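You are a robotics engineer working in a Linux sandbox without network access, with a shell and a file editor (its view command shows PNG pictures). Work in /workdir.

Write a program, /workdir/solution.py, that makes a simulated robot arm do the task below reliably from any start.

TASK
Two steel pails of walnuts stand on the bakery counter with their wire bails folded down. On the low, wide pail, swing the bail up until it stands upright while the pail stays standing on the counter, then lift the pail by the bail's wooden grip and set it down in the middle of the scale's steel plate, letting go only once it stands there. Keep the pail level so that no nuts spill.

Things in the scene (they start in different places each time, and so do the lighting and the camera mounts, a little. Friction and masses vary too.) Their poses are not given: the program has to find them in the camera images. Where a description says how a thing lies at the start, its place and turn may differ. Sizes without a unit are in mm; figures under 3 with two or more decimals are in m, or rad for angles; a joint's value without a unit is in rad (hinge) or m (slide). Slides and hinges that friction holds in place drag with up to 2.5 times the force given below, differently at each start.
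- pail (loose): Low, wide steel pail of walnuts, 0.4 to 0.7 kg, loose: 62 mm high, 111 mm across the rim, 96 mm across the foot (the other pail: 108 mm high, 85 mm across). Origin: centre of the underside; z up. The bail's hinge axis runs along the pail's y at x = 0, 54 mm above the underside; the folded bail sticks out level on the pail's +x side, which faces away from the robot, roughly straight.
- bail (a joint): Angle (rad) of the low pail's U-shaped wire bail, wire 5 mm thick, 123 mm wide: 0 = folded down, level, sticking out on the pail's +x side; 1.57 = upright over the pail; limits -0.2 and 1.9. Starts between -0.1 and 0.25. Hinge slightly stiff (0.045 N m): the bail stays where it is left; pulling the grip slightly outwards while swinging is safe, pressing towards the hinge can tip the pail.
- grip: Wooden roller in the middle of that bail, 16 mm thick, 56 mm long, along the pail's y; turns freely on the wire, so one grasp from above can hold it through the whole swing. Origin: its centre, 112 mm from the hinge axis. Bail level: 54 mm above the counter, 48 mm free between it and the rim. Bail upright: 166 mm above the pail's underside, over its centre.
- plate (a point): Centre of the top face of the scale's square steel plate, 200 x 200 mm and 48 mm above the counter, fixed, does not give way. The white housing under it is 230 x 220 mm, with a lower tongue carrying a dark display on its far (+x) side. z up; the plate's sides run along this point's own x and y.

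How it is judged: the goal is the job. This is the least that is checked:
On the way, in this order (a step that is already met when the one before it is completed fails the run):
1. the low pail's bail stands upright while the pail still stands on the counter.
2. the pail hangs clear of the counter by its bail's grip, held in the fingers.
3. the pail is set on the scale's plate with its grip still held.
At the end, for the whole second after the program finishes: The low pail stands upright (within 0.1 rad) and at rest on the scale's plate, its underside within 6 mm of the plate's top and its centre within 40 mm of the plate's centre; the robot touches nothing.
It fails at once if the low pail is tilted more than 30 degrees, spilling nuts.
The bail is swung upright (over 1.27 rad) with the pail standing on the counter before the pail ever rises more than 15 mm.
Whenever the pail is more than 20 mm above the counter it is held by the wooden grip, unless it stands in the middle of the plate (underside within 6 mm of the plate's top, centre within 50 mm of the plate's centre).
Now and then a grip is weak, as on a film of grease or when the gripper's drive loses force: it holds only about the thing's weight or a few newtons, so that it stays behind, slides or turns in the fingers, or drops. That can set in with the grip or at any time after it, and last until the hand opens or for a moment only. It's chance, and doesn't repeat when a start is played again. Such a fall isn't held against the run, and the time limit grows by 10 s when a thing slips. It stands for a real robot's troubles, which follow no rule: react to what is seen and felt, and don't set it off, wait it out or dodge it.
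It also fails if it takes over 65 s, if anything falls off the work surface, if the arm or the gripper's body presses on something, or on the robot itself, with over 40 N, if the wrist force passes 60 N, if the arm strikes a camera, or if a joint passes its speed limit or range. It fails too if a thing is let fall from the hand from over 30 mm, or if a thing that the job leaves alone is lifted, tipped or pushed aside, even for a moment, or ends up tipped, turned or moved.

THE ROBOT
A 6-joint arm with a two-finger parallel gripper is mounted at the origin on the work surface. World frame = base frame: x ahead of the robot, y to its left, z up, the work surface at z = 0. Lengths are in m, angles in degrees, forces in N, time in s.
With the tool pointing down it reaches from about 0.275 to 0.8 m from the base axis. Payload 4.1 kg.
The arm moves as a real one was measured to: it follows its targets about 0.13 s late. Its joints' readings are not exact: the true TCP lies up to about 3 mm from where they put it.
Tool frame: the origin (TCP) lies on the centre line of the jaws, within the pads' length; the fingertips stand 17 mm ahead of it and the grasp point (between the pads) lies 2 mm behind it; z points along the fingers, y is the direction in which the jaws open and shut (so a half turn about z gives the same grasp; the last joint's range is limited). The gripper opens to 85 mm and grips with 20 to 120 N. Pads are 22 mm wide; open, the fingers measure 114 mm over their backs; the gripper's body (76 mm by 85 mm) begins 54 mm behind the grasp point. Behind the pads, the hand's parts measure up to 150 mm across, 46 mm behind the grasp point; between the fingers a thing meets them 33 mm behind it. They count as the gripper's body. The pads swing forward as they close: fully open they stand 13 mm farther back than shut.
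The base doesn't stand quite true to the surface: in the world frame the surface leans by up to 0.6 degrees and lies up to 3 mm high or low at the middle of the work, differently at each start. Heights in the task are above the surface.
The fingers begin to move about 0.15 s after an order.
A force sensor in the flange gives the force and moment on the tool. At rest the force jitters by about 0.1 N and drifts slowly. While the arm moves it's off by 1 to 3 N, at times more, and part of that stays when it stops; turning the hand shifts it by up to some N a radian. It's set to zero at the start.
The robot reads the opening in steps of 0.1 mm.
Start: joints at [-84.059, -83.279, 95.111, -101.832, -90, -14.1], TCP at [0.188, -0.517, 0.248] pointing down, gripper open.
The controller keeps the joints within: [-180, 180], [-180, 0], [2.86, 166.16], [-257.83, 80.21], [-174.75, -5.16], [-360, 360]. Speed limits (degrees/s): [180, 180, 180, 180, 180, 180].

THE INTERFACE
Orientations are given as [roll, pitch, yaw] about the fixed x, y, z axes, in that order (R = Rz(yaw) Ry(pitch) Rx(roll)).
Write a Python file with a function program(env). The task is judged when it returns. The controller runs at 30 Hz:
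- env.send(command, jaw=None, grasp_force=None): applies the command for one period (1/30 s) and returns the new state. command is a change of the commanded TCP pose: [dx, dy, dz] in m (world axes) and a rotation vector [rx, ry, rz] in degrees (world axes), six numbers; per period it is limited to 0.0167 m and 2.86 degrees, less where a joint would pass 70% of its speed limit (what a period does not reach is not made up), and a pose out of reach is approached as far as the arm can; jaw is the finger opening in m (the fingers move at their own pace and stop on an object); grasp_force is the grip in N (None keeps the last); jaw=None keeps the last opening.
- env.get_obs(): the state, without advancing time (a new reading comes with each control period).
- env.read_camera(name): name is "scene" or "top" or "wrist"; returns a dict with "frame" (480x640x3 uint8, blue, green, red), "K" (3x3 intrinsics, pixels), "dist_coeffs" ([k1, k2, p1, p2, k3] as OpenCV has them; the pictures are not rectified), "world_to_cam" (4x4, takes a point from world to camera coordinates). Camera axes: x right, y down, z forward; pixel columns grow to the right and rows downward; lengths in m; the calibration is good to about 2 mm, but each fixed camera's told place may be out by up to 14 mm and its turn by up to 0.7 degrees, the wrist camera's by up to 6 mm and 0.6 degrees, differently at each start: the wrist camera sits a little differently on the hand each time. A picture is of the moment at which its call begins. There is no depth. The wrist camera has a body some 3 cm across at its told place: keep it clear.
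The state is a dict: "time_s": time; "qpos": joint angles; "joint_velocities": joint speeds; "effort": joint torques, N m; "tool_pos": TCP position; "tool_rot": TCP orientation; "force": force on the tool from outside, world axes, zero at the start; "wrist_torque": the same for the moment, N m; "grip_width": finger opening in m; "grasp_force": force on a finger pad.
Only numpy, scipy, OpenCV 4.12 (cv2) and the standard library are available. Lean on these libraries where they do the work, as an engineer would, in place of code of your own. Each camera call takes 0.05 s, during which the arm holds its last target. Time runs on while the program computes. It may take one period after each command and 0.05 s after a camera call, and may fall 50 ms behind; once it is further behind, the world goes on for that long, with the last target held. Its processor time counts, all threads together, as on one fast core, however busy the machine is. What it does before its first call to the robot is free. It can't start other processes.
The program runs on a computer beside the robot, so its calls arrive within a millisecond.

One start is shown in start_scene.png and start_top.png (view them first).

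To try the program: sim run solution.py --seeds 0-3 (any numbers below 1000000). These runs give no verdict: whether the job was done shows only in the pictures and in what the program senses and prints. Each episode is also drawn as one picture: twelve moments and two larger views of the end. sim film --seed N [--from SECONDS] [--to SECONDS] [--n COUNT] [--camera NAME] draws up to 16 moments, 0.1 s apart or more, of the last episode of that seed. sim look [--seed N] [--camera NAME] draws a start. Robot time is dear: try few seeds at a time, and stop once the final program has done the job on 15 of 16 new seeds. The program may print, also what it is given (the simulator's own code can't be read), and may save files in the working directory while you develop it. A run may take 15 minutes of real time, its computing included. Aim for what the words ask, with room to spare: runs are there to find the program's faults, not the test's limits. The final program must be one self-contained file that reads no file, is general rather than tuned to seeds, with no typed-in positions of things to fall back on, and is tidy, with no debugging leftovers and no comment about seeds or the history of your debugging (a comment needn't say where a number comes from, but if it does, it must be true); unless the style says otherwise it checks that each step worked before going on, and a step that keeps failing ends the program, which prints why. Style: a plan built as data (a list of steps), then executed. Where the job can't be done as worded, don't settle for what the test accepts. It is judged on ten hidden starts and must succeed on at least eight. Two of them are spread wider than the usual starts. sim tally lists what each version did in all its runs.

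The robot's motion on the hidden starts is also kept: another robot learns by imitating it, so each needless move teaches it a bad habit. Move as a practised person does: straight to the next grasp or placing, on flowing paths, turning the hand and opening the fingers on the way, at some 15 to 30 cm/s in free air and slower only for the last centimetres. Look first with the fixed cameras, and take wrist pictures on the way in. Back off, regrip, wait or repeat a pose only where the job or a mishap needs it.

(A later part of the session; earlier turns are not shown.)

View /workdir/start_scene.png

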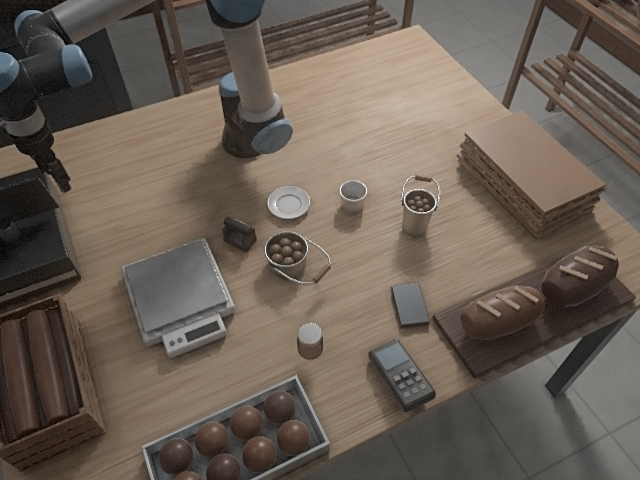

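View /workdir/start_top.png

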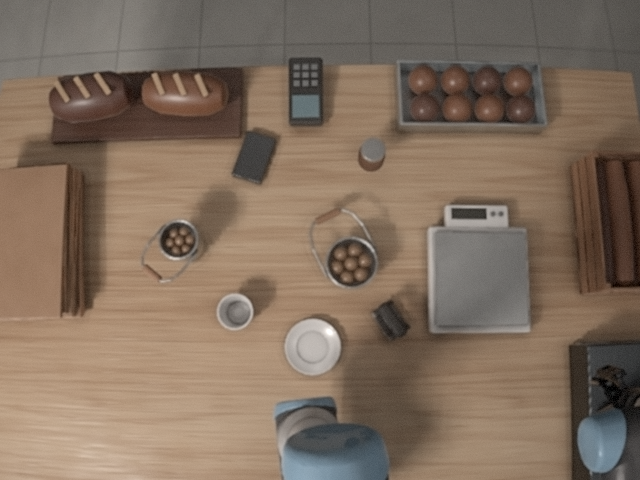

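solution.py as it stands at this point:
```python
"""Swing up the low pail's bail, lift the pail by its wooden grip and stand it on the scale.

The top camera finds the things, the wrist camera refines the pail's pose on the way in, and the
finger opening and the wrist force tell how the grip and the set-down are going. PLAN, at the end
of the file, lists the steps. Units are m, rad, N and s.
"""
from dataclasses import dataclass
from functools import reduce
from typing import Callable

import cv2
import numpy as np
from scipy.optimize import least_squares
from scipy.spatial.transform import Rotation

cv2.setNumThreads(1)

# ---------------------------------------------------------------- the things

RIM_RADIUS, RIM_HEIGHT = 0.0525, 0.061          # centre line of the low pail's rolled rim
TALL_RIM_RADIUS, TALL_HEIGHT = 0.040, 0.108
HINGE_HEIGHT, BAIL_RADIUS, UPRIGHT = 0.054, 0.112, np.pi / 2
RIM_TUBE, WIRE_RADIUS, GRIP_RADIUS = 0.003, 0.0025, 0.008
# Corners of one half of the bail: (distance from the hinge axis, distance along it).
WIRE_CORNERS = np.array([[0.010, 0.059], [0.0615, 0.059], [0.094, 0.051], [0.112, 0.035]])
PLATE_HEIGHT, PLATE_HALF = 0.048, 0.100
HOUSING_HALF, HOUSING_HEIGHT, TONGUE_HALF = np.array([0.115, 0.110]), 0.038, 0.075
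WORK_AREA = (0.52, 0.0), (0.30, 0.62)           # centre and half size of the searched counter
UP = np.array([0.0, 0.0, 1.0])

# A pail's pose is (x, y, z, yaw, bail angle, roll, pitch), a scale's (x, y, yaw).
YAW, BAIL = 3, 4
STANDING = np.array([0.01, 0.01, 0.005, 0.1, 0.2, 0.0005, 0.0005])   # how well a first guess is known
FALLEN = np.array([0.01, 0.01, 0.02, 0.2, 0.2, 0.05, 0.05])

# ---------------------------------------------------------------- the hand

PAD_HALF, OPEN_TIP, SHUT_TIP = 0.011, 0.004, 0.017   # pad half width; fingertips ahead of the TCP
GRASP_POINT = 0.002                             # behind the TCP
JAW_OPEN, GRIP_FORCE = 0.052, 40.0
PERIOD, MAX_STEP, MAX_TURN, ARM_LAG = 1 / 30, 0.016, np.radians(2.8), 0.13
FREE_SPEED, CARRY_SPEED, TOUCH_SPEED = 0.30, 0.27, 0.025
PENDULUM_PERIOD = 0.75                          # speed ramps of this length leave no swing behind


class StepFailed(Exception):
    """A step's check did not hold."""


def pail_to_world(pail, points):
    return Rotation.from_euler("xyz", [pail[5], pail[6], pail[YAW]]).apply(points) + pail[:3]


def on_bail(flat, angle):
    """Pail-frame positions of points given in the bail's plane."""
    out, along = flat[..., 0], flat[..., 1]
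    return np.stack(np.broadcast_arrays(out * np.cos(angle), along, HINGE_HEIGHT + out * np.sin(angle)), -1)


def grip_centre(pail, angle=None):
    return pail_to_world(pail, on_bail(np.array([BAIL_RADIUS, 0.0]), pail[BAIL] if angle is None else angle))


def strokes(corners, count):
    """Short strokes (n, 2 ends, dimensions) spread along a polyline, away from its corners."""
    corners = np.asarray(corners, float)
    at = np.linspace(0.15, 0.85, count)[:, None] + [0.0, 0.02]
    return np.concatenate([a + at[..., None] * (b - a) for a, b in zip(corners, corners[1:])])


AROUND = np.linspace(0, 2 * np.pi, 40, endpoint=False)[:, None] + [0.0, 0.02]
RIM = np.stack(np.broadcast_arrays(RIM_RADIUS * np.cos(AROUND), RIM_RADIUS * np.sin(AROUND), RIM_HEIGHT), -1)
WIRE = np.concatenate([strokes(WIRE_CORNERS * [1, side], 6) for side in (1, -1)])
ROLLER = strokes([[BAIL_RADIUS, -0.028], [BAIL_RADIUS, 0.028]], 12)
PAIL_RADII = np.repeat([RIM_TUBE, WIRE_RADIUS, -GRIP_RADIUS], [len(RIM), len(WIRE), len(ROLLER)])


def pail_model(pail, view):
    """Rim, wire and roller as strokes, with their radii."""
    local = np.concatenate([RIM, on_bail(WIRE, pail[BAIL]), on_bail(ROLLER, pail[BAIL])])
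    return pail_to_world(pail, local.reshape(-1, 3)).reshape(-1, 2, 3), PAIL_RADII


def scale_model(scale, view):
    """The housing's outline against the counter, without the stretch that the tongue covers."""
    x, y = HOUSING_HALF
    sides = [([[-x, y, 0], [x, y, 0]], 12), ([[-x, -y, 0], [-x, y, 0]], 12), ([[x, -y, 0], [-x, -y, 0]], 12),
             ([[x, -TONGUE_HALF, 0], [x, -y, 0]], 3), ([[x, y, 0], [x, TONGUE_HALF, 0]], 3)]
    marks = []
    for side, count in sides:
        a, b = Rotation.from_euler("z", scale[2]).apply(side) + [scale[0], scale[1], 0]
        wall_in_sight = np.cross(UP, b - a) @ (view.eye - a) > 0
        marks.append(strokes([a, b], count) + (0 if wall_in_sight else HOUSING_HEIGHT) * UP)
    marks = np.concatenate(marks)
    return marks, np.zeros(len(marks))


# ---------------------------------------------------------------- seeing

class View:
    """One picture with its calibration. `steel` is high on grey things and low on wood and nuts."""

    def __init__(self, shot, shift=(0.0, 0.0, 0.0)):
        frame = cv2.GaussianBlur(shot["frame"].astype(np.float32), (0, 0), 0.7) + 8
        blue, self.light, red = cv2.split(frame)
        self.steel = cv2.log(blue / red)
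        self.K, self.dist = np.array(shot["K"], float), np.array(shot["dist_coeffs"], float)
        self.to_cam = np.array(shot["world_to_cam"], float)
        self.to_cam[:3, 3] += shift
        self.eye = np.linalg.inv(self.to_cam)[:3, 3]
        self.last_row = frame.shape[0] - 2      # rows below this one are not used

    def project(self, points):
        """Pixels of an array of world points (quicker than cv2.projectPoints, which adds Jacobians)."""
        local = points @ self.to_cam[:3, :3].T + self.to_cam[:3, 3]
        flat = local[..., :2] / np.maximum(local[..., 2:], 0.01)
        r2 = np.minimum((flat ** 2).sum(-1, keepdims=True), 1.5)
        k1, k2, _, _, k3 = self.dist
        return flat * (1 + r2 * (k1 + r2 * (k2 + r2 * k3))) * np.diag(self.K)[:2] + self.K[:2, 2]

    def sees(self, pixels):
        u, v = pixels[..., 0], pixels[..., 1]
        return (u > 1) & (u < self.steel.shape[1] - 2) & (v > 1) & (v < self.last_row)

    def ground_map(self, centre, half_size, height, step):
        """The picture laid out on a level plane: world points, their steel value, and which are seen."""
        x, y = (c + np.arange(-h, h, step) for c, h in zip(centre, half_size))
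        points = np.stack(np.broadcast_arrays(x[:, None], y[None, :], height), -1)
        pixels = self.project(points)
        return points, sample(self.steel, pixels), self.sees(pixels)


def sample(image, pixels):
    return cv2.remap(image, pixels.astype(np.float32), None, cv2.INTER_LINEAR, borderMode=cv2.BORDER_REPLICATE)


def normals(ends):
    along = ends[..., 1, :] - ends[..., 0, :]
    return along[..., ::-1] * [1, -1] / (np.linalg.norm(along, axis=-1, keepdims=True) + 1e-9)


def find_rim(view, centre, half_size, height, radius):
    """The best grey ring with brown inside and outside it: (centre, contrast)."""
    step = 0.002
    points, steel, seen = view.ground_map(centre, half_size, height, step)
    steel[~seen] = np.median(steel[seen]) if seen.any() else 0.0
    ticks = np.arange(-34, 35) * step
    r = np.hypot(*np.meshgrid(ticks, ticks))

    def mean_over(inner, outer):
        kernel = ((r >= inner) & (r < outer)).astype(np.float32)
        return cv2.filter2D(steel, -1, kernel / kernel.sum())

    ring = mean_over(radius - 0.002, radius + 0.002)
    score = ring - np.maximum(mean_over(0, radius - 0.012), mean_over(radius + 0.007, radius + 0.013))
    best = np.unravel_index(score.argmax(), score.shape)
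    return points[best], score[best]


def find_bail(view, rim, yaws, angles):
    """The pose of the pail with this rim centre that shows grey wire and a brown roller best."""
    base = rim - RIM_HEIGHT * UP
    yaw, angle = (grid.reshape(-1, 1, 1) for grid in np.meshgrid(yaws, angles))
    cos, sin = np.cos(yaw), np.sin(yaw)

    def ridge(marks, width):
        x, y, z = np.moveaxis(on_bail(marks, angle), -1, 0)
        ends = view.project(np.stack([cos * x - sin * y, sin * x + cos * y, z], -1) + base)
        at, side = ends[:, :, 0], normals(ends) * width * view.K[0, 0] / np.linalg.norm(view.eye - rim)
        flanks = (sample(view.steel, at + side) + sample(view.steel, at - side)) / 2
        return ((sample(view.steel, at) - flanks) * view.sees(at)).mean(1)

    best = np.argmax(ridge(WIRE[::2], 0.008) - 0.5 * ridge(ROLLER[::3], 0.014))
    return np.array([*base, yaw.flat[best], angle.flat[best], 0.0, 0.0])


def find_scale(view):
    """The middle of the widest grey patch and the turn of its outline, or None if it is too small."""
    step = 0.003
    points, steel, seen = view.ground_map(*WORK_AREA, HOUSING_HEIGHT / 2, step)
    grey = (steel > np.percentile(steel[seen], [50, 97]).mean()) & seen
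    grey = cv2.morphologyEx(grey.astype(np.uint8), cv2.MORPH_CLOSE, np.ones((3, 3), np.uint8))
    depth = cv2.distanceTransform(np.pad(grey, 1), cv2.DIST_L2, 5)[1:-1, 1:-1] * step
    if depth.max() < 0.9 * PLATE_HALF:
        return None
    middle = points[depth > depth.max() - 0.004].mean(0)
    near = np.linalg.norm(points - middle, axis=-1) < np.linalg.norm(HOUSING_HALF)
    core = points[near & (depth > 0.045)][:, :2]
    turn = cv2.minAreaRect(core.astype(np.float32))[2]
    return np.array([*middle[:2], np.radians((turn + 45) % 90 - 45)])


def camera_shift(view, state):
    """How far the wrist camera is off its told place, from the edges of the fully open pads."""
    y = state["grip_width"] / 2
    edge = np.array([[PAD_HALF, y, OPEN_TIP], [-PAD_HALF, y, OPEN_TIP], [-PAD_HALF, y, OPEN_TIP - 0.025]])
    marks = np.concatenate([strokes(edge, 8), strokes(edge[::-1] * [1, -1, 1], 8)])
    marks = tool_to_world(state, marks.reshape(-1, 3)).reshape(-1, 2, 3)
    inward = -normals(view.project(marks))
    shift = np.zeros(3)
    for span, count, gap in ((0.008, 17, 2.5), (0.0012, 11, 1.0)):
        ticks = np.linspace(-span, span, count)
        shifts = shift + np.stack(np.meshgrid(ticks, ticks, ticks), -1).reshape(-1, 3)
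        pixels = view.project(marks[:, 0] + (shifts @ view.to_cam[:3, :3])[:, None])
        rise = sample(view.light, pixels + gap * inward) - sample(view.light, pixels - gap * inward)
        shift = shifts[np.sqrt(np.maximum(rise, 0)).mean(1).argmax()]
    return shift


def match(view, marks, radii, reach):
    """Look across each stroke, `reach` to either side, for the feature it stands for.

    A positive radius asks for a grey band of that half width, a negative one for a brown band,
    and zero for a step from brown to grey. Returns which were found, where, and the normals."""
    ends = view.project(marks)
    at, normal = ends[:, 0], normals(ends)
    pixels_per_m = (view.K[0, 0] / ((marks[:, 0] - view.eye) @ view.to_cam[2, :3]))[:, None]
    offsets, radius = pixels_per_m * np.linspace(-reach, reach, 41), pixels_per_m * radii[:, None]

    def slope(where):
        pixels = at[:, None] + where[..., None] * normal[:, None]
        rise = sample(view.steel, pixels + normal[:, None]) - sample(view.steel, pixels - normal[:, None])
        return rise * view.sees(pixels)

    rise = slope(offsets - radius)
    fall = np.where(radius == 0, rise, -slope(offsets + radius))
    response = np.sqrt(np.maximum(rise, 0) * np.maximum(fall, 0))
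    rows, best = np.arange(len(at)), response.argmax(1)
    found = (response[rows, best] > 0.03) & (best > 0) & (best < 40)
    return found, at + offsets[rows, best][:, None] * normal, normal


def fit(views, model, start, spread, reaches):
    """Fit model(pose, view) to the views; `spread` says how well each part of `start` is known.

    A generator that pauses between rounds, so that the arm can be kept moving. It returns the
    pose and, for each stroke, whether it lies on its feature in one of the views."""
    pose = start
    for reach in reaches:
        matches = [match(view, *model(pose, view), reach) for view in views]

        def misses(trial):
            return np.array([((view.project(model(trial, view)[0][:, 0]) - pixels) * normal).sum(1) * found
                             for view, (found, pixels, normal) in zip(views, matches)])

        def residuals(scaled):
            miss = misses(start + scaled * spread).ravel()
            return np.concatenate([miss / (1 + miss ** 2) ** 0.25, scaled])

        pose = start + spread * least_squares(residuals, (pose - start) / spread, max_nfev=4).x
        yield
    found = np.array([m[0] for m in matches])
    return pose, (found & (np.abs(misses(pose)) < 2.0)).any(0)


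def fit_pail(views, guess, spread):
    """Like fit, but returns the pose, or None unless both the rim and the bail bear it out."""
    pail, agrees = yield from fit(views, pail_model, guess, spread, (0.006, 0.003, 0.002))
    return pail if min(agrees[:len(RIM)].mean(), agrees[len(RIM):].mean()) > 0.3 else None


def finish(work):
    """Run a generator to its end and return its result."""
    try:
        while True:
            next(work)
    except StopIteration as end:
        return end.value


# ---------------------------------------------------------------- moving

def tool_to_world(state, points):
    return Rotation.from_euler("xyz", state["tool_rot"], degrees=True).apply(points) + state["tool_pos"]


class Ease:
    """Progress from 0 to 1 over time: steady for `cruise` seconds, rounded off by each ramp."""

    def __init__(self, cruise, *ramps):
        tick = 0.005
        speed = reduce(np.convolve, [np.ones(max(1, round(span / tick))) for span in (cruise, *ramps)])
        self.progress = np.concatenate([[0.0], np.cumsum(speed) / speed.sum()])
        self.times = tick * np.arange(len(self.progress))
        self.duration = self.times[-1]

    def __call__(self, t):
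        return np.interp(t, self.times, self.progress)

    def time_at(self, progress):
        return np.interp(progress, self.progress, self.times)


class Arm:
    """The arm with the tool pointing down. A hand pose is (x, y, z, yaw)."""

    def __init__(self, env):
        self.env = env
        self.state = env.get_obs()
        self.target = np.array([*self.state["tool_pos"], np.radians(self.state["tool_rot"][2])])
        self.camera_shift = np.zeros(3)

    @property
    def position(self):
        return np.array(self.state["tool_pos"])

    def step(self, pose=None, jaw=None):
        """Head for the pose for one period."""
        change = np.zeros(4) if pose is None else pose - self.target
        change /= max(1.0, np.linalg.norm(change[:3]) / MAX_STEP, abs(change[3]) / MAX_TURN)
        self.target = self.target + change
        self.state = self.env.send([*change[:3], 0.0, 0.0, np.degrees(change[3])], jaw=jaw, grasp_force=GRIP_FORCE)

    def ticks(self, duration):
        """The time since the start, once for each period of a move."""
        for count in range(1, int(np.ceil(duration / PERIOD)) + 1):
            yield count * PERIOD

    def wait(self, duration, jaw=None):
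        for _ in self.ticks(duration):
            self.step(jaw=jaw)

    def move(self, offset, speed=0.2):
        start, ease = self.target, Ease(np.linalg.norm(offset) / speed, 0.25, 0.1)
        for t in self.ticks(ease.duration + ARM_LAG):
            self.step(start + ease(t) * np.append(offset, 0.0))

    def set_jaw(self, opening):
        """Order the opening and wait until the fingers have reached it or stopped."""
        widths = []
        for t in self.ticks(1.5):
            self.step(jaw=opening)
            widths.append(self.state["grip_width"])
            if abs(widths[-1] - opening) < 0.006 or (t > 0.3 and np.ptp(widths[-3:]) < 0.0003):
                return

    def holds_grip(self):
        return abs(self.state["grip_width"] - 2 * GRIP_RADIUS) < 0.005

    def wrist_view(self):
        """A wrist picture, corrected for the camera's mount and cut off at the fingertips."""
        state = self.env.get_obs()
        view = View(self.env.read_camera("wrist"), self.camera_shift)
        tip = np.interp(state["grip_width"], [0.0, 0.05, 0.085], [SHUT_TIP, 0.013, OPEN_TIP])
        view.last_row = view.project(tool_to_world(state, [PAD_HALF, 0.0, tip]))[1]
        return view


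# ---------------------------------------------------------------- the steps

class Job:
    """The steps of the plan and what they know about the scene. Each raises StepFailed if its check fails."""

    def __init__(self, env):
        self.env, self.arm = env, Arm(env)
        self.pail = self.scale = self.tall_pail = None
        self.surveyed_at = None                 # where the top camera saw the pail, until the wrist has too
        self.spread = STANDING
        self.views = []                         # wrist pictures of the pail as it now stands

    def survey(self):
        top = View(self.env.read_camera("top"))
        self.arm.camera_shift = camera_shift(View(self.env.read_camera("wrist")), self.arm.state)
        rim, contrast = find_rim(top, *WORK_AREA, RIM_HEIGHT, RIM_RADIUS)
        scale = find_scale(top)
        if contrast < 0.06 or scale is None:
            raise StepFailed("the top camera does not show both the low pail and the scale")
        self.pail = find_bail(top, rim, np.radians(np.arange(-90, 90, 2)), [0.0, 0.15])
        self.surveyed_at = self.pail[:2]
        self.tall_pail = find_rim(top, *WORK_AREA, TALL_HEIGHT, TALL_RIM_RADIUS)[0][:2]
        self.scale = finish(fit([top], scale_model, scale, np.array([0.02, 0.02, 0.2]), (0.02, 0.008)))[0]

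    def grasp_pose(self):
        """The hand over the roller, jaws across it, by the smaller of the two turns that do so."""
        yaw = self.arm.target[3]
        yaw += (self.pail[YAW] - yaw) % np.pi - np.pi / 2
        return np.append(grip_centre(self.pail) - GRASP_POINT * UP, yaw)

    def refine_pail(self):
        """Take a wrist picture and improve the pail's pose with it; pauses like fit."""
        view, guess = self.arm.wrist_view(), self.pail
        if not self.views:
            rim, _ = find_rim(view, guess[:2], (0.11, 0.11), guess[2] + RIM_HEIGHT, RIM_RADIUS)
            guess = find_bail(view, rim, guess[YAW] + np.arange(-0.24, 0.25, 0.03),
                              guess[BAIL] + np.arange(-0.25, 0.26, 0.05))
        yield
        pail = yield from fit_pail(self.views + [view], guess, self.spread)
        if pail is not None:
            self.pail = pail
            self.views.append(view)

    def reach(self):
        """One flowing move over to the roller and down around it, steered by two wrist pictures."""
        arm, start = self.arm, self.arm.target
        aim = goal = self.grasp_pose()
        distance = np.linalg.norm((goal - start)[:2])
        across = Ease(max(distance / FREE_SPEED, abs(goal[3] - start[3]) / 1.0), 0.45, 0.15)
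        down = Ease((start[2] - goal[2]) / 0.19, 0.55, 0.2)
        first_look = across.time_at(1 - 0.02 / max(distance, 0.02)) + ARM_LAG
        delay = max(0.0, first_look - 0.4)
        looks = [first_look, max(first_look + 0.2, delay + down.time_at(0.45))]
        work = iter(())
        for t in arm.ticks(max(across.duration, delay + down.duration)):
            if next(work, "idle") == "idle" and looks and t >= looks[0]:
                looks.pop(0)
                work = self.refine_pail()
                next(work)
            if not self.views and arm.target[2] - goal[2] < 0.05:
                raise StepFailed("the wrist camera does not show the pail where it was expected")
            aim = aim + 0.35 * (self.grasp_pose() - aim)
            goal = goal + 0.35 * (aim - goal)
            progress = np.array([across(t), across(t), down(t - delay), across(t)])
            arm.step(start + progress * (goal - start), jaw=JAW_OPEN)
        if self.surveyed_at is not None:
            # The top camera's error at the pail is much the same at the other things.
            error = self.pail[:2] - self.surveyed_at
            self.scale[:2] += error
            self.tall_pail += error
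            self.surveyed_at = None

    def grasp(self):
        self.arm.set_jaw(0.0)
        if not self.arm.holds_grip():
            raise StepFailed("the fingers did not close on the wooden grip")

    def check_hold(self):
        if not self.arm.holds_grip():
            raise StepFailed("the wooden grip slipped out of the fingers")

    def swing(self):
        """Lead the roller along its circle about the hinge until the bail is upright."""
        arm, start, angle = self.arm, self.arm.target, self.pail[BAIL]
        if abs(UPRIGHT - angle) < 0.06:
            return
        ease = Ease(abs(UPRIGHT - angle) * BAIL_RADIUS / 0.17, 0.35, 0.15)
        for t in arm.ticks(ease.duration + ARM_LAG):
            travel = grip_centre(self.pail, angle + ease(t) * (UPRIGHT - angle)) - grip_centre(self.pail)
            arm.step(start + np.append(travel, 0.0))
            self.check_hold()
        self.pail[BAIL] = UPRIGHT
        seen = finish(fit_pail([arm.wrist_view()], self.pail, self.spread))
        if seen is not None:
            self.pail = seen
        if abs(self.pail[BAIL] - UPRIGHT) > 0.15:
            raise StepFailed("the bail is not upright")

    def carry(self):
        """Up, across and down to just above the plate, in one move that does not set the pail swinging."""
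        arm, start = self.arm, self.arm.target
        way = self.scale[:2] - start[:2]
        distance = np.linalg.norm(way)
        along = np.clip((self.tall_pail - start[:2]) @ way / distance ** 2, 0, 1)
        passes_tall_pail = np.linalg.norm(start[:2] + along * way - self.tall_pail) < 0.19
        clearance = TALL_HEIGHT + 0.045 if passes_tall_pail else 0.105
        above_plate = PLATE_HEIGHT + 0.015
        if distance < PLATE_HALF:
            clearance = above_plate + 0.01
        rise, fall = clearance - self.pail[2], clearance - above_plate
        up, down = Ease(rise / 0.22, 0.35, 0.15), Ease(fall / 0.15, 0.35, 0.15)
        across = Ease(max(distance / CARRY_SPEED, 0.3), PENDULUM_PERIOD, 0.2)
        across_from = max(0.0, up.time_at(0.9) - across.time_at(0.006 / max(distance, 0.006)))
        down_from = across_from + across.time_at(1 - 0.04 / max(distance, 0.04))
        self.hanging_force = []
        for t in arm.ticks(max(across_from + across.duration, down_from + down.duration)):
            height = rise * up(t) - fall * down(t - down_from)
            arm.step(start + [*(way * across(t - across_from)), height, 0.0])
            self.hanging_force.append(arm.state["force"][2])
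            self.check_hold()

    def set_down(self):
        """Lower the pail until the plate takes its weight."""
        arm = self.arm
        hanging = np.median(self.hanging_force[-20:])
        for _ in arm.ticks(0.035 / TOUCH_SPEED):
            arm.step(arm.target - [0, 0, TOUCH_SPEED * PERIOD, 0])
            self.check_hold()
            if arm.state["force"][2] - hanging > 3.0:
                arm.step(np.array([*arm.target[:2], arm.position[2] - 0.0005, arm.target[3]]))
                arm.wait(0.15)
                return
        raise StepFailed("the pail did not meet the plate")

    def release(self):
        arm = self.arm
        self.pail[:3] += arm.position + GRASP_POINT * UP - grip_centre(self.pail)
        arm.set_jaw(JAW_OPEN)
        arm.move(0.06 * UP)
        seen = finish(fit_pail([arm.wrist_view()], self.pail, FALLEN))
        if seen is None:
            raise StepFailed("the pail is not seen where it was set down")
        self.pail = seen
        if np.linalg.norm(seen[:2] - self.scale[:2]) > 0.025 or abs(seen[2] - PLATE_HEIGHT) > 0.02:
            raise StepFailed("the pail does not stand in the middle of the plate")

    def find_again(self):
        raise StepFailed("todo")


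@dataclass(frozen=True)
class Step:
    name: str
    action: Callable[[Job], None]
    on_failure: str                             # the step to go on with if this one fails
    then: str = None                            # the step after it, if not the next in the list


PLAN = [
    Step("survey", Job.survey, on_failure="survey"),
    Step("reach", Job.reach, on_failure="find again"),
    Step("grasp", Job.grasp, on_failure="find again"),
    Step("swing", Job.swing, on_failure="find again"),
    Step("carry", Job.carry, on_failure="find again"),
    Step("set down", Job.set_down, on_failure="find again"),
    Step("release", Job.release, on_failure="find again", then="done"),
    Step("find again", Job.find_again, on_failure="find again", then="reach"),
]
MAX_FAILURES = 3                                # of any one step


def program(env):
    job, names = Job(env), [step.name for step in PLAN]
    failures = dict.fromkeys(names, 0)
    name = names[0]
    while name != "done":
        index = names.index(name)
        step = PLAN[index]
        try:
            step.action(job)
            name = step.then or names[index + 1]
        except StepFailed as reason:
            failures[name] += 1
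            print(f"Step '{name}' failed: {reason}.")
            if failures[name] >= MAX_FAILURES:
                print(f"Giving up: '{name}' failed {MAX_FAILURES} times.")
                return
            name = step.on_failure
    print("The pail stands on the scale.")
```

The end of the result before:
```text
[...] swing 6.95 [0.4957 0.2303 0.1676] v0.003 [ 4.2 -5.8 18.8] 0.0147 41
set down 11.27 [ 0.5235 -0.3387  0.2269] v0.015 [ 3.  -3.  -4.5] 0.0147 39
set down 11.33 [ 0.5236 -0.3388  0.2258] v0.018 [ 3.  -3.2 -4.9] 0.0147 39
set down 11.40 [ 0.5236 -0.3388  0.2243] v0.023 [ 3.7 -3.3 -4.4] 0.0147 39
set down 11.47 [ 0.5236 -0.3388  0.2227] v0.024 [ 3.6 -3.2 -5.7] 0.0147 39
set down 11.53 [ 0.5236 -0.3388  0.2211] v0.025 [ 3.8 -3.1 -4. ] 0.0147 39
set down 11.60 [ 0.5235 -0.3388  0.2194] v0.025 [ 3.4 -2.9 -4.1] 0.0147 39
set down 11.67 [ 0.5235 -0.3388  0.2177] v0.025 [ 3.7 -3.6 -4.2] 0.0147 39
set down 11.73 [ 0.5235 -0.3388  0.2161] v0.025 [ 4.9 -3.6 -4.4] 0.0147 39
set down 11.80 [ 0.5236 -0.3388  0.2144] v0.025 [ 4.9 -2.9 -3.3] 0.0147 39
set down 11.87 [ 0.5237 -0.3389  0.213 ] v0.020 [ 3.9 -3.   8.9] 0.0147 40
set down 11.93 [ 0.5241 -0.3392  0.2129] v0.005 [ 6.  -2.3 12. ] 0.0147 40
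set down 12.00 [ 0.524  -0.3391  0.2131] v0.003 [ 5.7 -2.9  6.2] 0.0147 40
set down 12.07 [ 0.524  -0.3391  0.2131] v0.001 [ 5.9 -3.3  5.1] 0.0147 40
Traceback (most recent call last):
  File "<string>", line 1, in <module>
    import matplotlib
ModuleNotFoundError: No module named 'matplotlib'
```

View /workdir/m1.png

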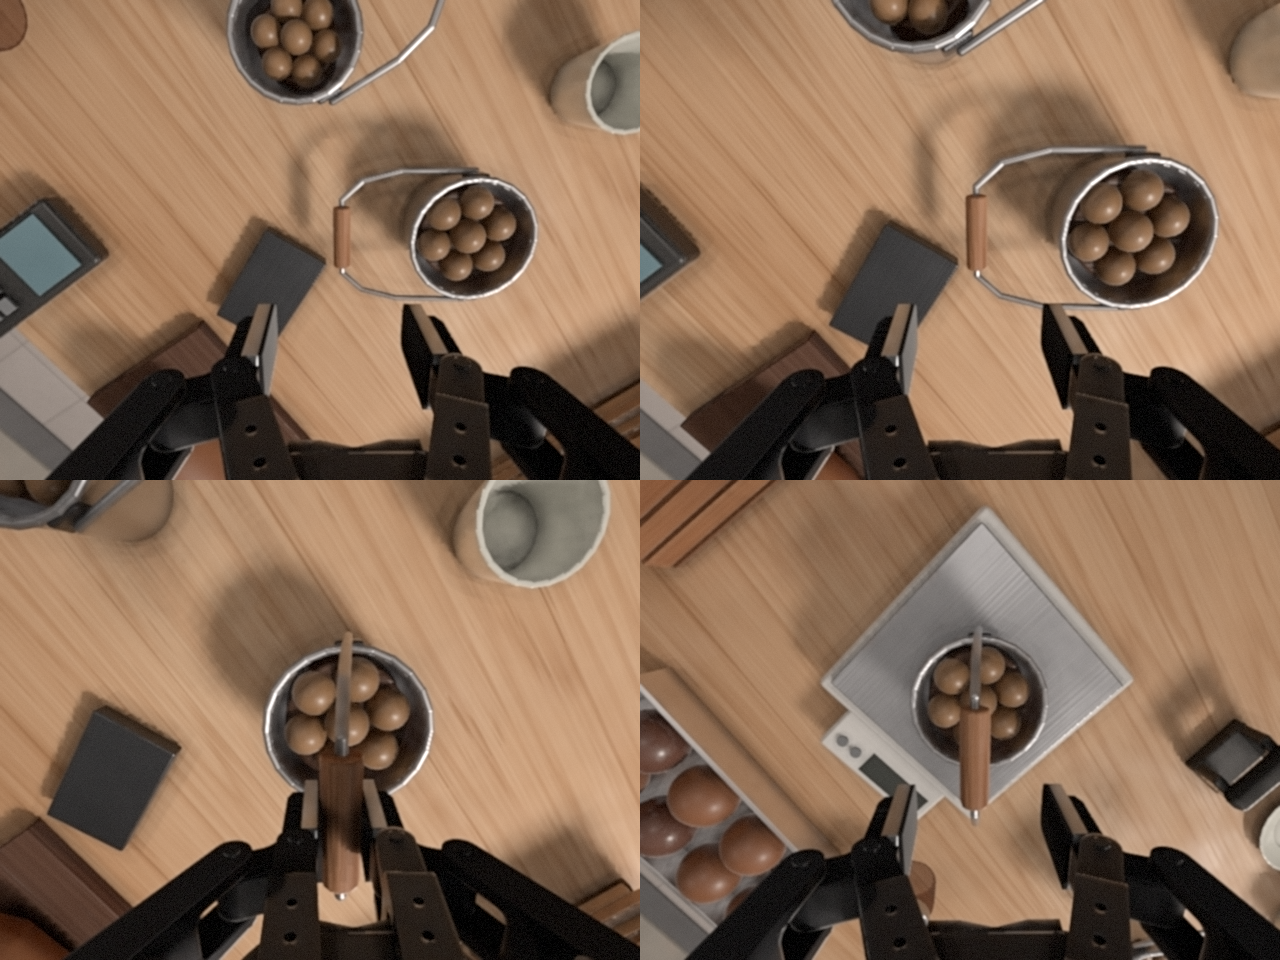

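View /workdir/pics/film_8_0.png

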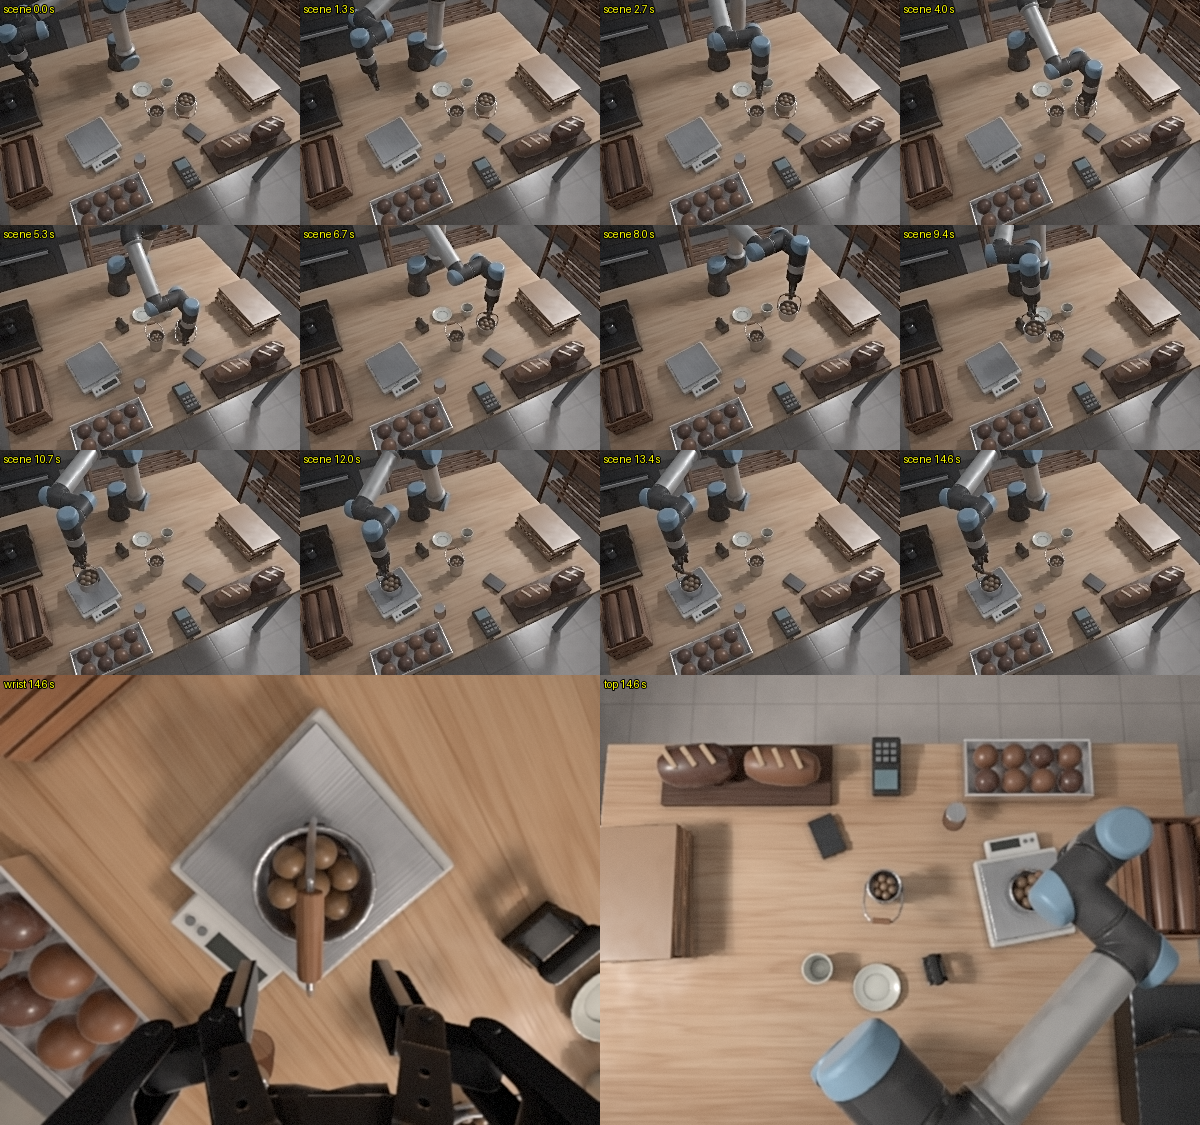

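```bash
cd /workdir; python3 - <<'E'
s=open('solution.py').read()
s=s.replace("marks.append(strokes([a, b], count)","marks.append(strokes([b, a], count)")
s=s.replace("""        blue, self.light, red = cv2.split(frame)
        self.steel = cv2.log(blue / red)
""","""        blue, self.light, red = cv2.split(cv2.log(frame))
        self.steel = blue - red
""")
s=s.replace("""        rise = sample(view.light, pixels + gap * inward) - sample(view.light, pixels - gap * inward)
""","""        rise = np.exp(sample(view.light, pixels + gap * inward)) - np.exp(sample(view.light, pixels - gap * inward))
""")
s=s.replace('''world points, their steel value, and which are seen."""''','''world points, their pixels, and which are seen."""''')
s=s.replace("return points, sample(self.steel, pixels), self.sees(pixels)","return points, pixels, self.sees(pixels)")
a=s.index("def find_rim");b=s.index("def find_bail")
s=s[:a]+'''def find_rim(view, centre, half_size, height, radius):
    """The best light, grey ring around dark, brown contents within the area: (centre, contrast)."""
    step, margin = 0.002, 34
    points, pixels, seen = view.ground_map(centre, np.add(half_size, margin * step), height, step)
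    ticks = np.arange(-margin, margin + 1) * step
    r = np.hypot(*np.meshgrid(ticks, ticks))

    def band(inner, outer):
        kernel = ((r >= inner) & (r < outer)).astype(np.float32)
        return kernel / kernel.sum()

    def contrast(image, kernel):
        laid_out = sample(image, pixels)
        laid_out[~seen] = np.median(image[::8, ::8])
        return cv2.matchTemplate(laid_out, kernel, cv2.TM_CCORR)

    ring = band(radius - 0.002, radius + 0.002)
    score = np.minimum(contrast(view.steel, ring - band(0, radius - 0.012)),
                       0.5 * contrast(view.light, ring - band(radius - 0.009, radius - 0.005)))
    best = np.unravel_index(score.argmax(), score.shape)
    return points[margin:, margin:][best], score[best]


'''+s[b:]
s=s.replace("""    points, steel, seen = view.ground_map(*WORK_AREA, HOUSING_HEIGHT / 2, step)
""","""    points, pixels, seen = view.ground_map(*WORK_AREA, HOUSING_HEIGHT / 2, step)
    steel = sample(view.steel, pixels)
""")
a=s.index("    def slope(where)");b=s.index("    rows, best = np.arange")
s=s[:a]+'''    def edge(where, sign):
        pixels = at[:, None] + where[..., None] * normal[:, None]
        steel, light = (sample(image, pixels + normal[:, None]) - sample(image, pixels - normal[:, None])
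                        for image in (view.steel, view.light))
        return np.maximum(sign * steel + LIGHT_WEIGHT * np.abs(light), 0) * view.sees(pixels)

    rise = edge(offsets - radius, 1)
    response = np.where(radius == 0, rise, np.sqrt(rise * edge(offsets + radius, -1)))
'''+s[b:]
s=s.replace("UP = np.array","LIGHT_WEIGHT = 0.2\nUP = np.array")
s=s.replace("(0.11, 0.11)","(0.045, 0.045)")
open('solution.py','w').write(s)
E
cat > t.py <<'E'
from solution import *
import solution as S,pickle,glob,time
np.set_printoptions(precision=4,suppress=True,linewidth=170)
d=pickle.load(open('d/g0.pkl','rb'))
for i in [1,2,3]+list(range(6,51)):
    c=dict(d['top']);c['frame']=im=cv2.imread('pics/look_%d.png'%i)
    v=View(c)
    p,s=find_rim(v,*WORK_AREA,RIM_HEIGHT,RIM_RADIUS)
    p2,s2=find_rim(v,*WORK_AREA,TALL_HEIGHT,TALL_RIM_RADIUS)
    sc=find_scale(v);s3,ok=finish(fit([v], scale_model, sc, np.array([0.02, 0.02, 0.2]), (0.02, 0.008)))
    print(i,p[:2],p2[:2],np.round([s,s2],2),sc,s3,round(ok.mean(),2))
for lw in (0,.1,.2,.4):
  S.LIGHT_WEIGHT=lw;print(lw)
  for f,ref in zip(sorted(glob.glob('d/c_*')),(.124,.184,.172,.139)):
    d=pickle.load(open(f,'rb'));sh=camera_shift(View(d['wrist']),d['obs']);V=[]
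    for o,c in d['w']:
        v=View(c,sh);v.last_row=305;V.append(v)
    p,s=find_rim(V[0],d['pail'][:2],(.045,.045),RIM_HEIGHT,RIM_RADIUS)
    pl=find_bail(V[0],p,d['pail'][3]+np.arange(-.24,.25,.03),np.arange(-.2,.4,.05))
    r=[finish(fit(W,pail_model,pl,STANDING,(.006,.003,.002)))[0] for W in (V[:1],V[:2],V)]
    print(round(s,2),ref,np.array([x[4] for x in r]),np.array([x[2] for x in r]))
  for f in sorted(glob.glob('d/r_*')):
    L,Sh=pickle.load(open(f,'rb'));sh=camera_shift(View(Sh[1][3]),Sh[1][2])
    for st,n,o,c in Sh[4:]:
        v=View(c,sh);v.last_row=300;z=.048*(st=='release')
        p,s=find_rim(v,o['tool_pos'][:2],(.09,.09),z+RIM_HEIGHT,RIM_RADIUS)
        pl=find_bail(v,p,np.radians(o['tool_rot'][2]+90)+np.arange(-.6,.6,.04),np.arange(-.2,1.91,.04))
        q,ok=finish(fit([v],pail_model,pl,STANDING,(.006,.003,.002)))
        print(st,round(s,2),pl[:5],q[:5],np.round([ok[:40].mean(),ok[40:76].mean(),ok[76:].mean()],2),o['tool_pos'],round(np.radians(o['tool_rot'][2]+90),2))
E
python3 t.py
```

```text
1 [0.506 0.232] [0.538 0.024] [0.29 0.28] [ 0.5352 -0.3374  0.1691] [ 0.5185 -0.3386  0.1685] 1.0
2 [ 0.444 -0.114] [0.484 0.332] [0.28 0.25] [ 0.5272 -0.4032 -0.0739] [ 0.5123 -0.4027 -0.0748] 0.57
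3 [0.486 0.358] [ 0.482 -0.008] [0.3  0.25] [ 0.5355 -0.2804 -0.0644] [ 0.5209 -0.279  -0.065 ] 0.81
6 [ 0.506 -0.106] [0.484 0.248] [0.26 0.24] [ 0.526  -0.328  -0.0768] [ 0.5095 -0.3253 -0.0773] 0.88
7 [0.504 0.198] [ 0.496 -0.062] [0.26 0.25] [ 0.5745 -0.3981 -0.0605] [ 0.5627 -0.3971 -0.0743] 0.67
8 [0.426 0.316] [0.446 0.052] [0.29 0.27] [ 0.604  -0.2314  0.    ] [ 0.5888 -0.2295 -0.0085] 0.9
9 [0.57 0.25] [ 0.544 -0.02 ] [0.23 0.22] [ 0.5454 -0.2765 -0.2606] [ 0.5291 -0.2706 -0.2688] 0.98
10 [0.46  0.088] [0.528 0.3  ] [0.28 0.26] [ 0.5097 -0.2887 -0.1651] [ 0.4957 -0.2851 -0.1608] 1.0
11 [0.38  0.306] [ 0.514 -0.04 ] [0.33 0.29] [ 0.5635 -0.3931 -0.1974] [ 0.5513 -0.3913 -0.1992] 0.57
12 [ 0.538 -0.014] [0.434 0.256] [0.28 0.27] [ 0.5812 -0.3444  0.1419] [ 0.5671 -0.3468  0.1462] 0.62
13 [0.506 0.186] [ 0.474 -0.032] [0.24 0.22] [ 0.5747 -0.2892  0.    ] [ 0.5599 -0.2878  0.001 ] 0.79
14 [0.37  0.356] [0.444 0.002] [0.28 0.24] [ 0.5259 -0.2649  0.0749] [ 0.5113 -0.2656  0.0713] 0.74
15 [0.448 0.212] [0.498 0.038] [0.3  0.27] [ 0.5929 -0.2999 -0.1799] [ 0.5788 -0.2956 -0.1741] 0.93
16 [0.526 0.226] [0.466 0.056] [0.26 0.24] [ 0.5124 -0.4531  0.0384] [ 0.4948 -0.4542  0.0436] 0.69
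17 [0.582 0.064] [0.494 0.254] [0.31 0.29] [ 0.4614 -0.3909  0.0384] [ 0.447  -0.3913  0.0405] 0.81
18 [0.474 0.282] [ 0.454 -0.048] [0.25 0.23] [ 0.5433 -0.4475  0.    ] [ 0.529  -0.448  -0.0007] 0.6
19 [0.566 0.03 ] [0.438 0.23 ] [0.27 0.27] [ 0.5809 -0.3452 -0.1651] [ 0.5663 -0.3412 -0.162 ] 0.95
20 [0.548 0.23 ] [ 0.412 -0.064] [0.24 0.21] [ 0.3452 -0.4202 -0.245 ] [ 0.3284 -0.4152 -0.2423] 0.71
21 [0.462 0.046] [0.516 0.302] [0.28 0.28] [ 0.5371 -0.3172  0.1614] [ 0.522  -0.3184  0.1647] 1.0
22 [0.538 0.016] [0.462 0.32 ] [0.24 0.22] [ 0.5627 -0.4077 -0.0624] [ 0.5494 -0.4075 -0.0631] 0.62
23 [ 0.534 -0.094] [0.47  0.276] [0.28 0.29] [ 0.5092 -0.2839 -0.1244] [ 0.4956 -0.2817 -0.1136] 0.71
24 [0.53  0.268] [0.482 0.052] [0.25 0.24] [ 0.461  -0.2402  0.251 ] [ 0.4456 -0.2432  0.2502] 1.0
25 [ 0.51  -0.092] [0.468 0.264] [0.3  0.29] [ 0.5831 -0.3006  0.    ] [ 0.5666 -0.299  -0.0137] 1.0
26 [0.574 0.27 ] [0.512 0.052] [0.3  0.27] [ 0.4396 -0.2335 -0.2526] [ 0.4273 -0.2295 -0.2542] 0.83
27 [ 0.474 -0.094] [0.474 0.288] [0.25 0.28] [ 0.4473 -0.4351  0.1853] [ 0.4334 -0.4377  0.1806] 0.76
28 [0.44  0.192] [ 0.48  -0.032] [0.21 0.2 ] [ 0.6231 -0.4312 -0.0588] [ 0.61   -0.4306 -0.0846] 0.6
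29 [0.516 0.248] [0.472 0.01 ] [0.27 0.23] [ 0.4323 -0.3888  0.1912] [ 0.4207 -0.393   0.1996] 0.62
30 [0.488 0.032] [0.486 0.264] [0.3  0.29] [ 0.5423 -0.288   0.1419] [ 0.5277 -0.2896  0.1484] 0.71
31 [0.422 0.366] [ 0.42 -0.04] [0.3  0.25] [ 0.4645 -0.3557  0.1419] [ 0.4493 -0.3575  0.1402] 0.86
32 [ 0.444 -0.004] [0.492 0.28 ] [0.31 0.28] [ 0.6037 -0.3078  0.0312] [ 0.587  -0.3062  0.034 ] 1.0
33 [0.348 0.392] [0.478 0.022] [0.28 0.25] [ 0.5722 -0.4044  0.2187] [ 0.555  -0.4064  0.2173] 1.0
34 [ 0.464 -0.028] [0.454 0.312] [0.27 0.28] [ 0.5435 -0.3164 -0.245 ] [ 0.5333 -0.3142 -0.241 ] 0.57
35 [0.384 0.364] [0.468 0.012] [0.3  0.28] [ 0.4762 -0.2762 -0.1107] [ 0.4601 -0.2731 -0.1047] 1.0
36 [0.584 0.024] [0.468 0.268] [0.29 0.28] [ 0.5835 -0.3205 -0.2355] [ 0.5677 -0.315  -0.2307] 1.0
37 [0.44  0.422] [0.486 0.004] [0.26 0.18] [ 0.5273 -0.2941  0.0965] [ 0.5137 -0.2962  0.0805] 0.6
38 [ 0.514 -0.134] [0.436 0.312] [0.24 0.24] [ 0.585 -0.419  0.245] [ 0.567  -0.4218  0.2424] 1.0
39 [0.42 0.28] [0.51  0.048] [0.3  0.25] [ 0.395  -0.3889  0.0555] [ 0.3807 -0.3902  0.0596] 0.69
40 [0.362 0.192] [ 0.47  -0.048] [0.31 0.27] [ 0.4867 -0.3966 -0.0666] [ 0.4718 -0.394  -0.0637] 0.98
41 [0.506 0.34 ] [ 0.536 -0.084] [0.26 0.23] [ 0.4999 -0.4499  0.0831] [ 0.482  -0.4515  0.0865] 0.71
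42 [ 0.542 -0.04 ] [0.472 0.266] [0.31 0.31] [ 0.582  -0.2992 -0.1453] [ 0.5701 -0.2968 -0.1357] 0.67
43 [0.434 0.07 ] [0.454 0.284] [0.25 0.24] [ 0.5704 -0.3836  0.0666] [ 0.5541 -0.3843  0.0622] 0.74
44 [0.488 0.274] [ 0.55  -0.034] [0.31 0.22] [ 0.5655 -0.2355 -0.0928] [ 0.5496 -0.2324 -0.0916] 1.0
45 [0.462 0.336] [0.438 0.064] [0.23 0.2 ] [ 0.6025 -0.2888  0.0278] [ 0.5854 -0.2887  0.0314] 0.81
46 [0.498 0.206] [ 0.45 -0.05] [0.3  0.27] [ 0.4935 -0.415  -0.1419] [ 0.4766 -0.4109 -0.1382] 1.0
47 [0.44  0.162] [0.428 0.028] [0.3  0.29] [ 0.4952 -0.2375  0.2337] [ 0.4805 -0.2398  0.2343] 1.0
48 [0.484 0.214] [ 0.51 -0.01] [0.29 0.28] [ 0.4743 -0.4662  0.1031] [ 0.4578 -0.4662  0.1037] 1.0
49 [0.474 0.168] [ 0.502 -0.05 ] [0.26 0.23] [ 0.5646 -0.3869  0.1297] [ 0.5488 -0.3885  0.1459] 0.76
50 [0.528 0.332] [0.508 0.046] [0.32 0.27] [ 0.5546 -0.3263 -0.2292] [ 0.5409 -0.3211 -0.2279] 1.0
0
0.4 0.124 [0.143  0.1493 0.1388] [-0.0047 -0.0044 -0.0038]
0.33 0.184 [0.1839 0.1767 0.187 ] [ 0.0001 -0.0002 -0.0003]
0.37 0.172 [0.1718 0.1806 0.1689] [0.0012 0.0009 0.0014]
0.44 0.139 [0.1364 0.1364 0.1546] [0.0022 0.0019 0.0022]
swing 0.27 [ 0.4217 -0.116   0.      0.7162  1.84  ] [ 0.4214 -0.115  -0.0003  0.7619  1.883 ] [0.62 0.25 0.  ] [ 0.4397 -0.108   0.1653] 0.44
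release 0.32 [ 0.5012 -0.4154  0.048   0.476   1.44  ] [ 0.5098 -0.4127  0.0477  0.4139  1.5126] [0.02 0.17 0.67] [ 0.5192 -0.4094  0.2842] 0.44
swing 0.36 [ 0.4877  0.2363  0.     -0.5819  1.24  ] [ 0.4886  0.236   0.002  -0.6808  1.2046] [0.68 0.19 0.  ] [0.4957 0.2303 0.1676] -0.58
release 0.42 [ 0.5197 -0.3329  0.048  -0.6217  1.48  ] [ 0.5193 -0.3332  0.0442 -0.5621  1.5071] [0.25 0.33 0.25] [ 0.5237 -0.3389  0.2723] -0.58
0.1
0.4 0.124 [0.1436 0.156  0.1387] [-0.0046 -0.0042 -0.0034]
0.33 0.184 [0.1804 0.1933 0.1808] [-0.0005  0.     -0.0005]
0.37 0.172 [0.1732 0.1858 0.1696] [0.0014 0.0011 0.0016]
0.44 0.139 [0.1409 0.14   0.1557] [0.0024 0.002  0.0023]
swing 0.27 [ 0.4217 -0.116   0.      0.7162  1.84  ] [ 0.4215 -0.1149  0.      0.7887  1.8938] [0.57 0.28 0.08] [ 0.4397 -0.108   0.1653] 0.44
release 0.32 [ 0.5012 -0.4154  0.048   0.476   1.44  ] [ 0.5011 -0.4142  0.0451  0.4417  1.4394] [0.52 0.22 0.67] [ 0.5192 -0.4094  0.2842] 0.44
swing 0.36 [ 0.4877  0.2363  0.     -0.5819  1.24  ] [ 0.4888  0.2359  0.0019 -0.5056  1.2871] [0.68 0.14 0.  ] [0.4957 0.2303 0.1676] -0.58
release 0.42 [ 0.5197 -0.3329  0.048  -0.6217  1.48  ] [ 0.5197 -0.3335  0.0453 -0.5641  1.5117] [0.48 0.39 0.25] [ 0.5237 -0.3389  0.2723] -0.58
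0.2
0.4 0.124 [0.153  0.161  0.1246] [-0.0041 -0.0039 -0.004 ]
0.33 0.184 [0.1824 0.1861 0.1756] [-0.0011 -0.0006 -0.0008]
0.37 0.172 [0.1734 0.1814 0.1664] [0.0017 0.0012 0.0017]
0.44 0.139 [0.143  0.1411 0.1554] [0.0025 0.0021 0.0023]
swing 0.27 [ 0.4217 -0.116   0.      0.7162  1.84  ] [ 0.4214 -0.1151 -0.0001  0.7376  1.8718] [0.62 0.25 0.08] [ 0.4397 -0.108   0.1653] 0.44
release 0.32 [ 0.5012 -0.4154  0.048   0.476   1.44  ] [ 0.501  -0.4141  0.0461  0.4411  1.4363] [0.78 0.25 0.58] [ 0.5192 -0.4094  0.2842] 0.44
swing 0.36 [ 0.4877  0.2363  0.     -0.5819  1.24  ] [ 0.4886  0.2357  0.0029 -0.6497  1.2293] [0.7  0.17 0.  ] [0.4957 0.2303 0.1676] -0.58
release 0.42 [ 0.5197 -0.3329  0.048  -0.6217  1.48  ] [ 0.5193 -0.3337  0.0453 -0.5632  1.5093] [0.75 0.42 0.25] [ 0.5237 -0.3389  0.2723] -0.58
0.4
0.4 0.124 [0.1388 0.1393 0.0991] [-0.0046 -0.0044 -0.0042]
0.33 0.184 [0.1843 0.178  0.1672] [-0.0014 -0.0011 -0.001 ]
0.37 0.172 [0.1592 0.1604 0.1518] [0.0021 0.0008 0.0021]
0.44 0.139 [0.1397 0.1261 0.1491] [0.0024 0.0016 0.0023]
swing 0.27 [ 0.4217 -0.116   0.      0.7162  1.84  ] [ 0.4214 -0.1148 -0.0006  0.7182  1.8664] [0.62 0.25 0.08] [ 0.4397 -0.108   0.1653] 0.44
release 0.32 [ 0.5012 -0.4154  0.048   0.476   1.44  ] [ 0.5012 -0.4144  0.0462  0.4393  1.4366] [0.9  0.28 0.5 ] [ 0.5192 -0.4094  0.2842] 0.44
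swing 0.36 [ 0.4877  0.2363  0.     -0.5819  1.24  ] [ 0.4889  0.236   0.0022 -0.6553  1.2212] [0.68 0.11 0.  ] [0.4957 0.2303 0.1676] -0.58
release 0.42 [ 0.5197 -0.3329  0.048  -0.6217  1.48  ] [ 0.5191 -0.3338  0.0452 -0.5659  1.5072] [0.7  0.44 0.42] [ 0.5237 -0.3389  0.2723] -0.58
```

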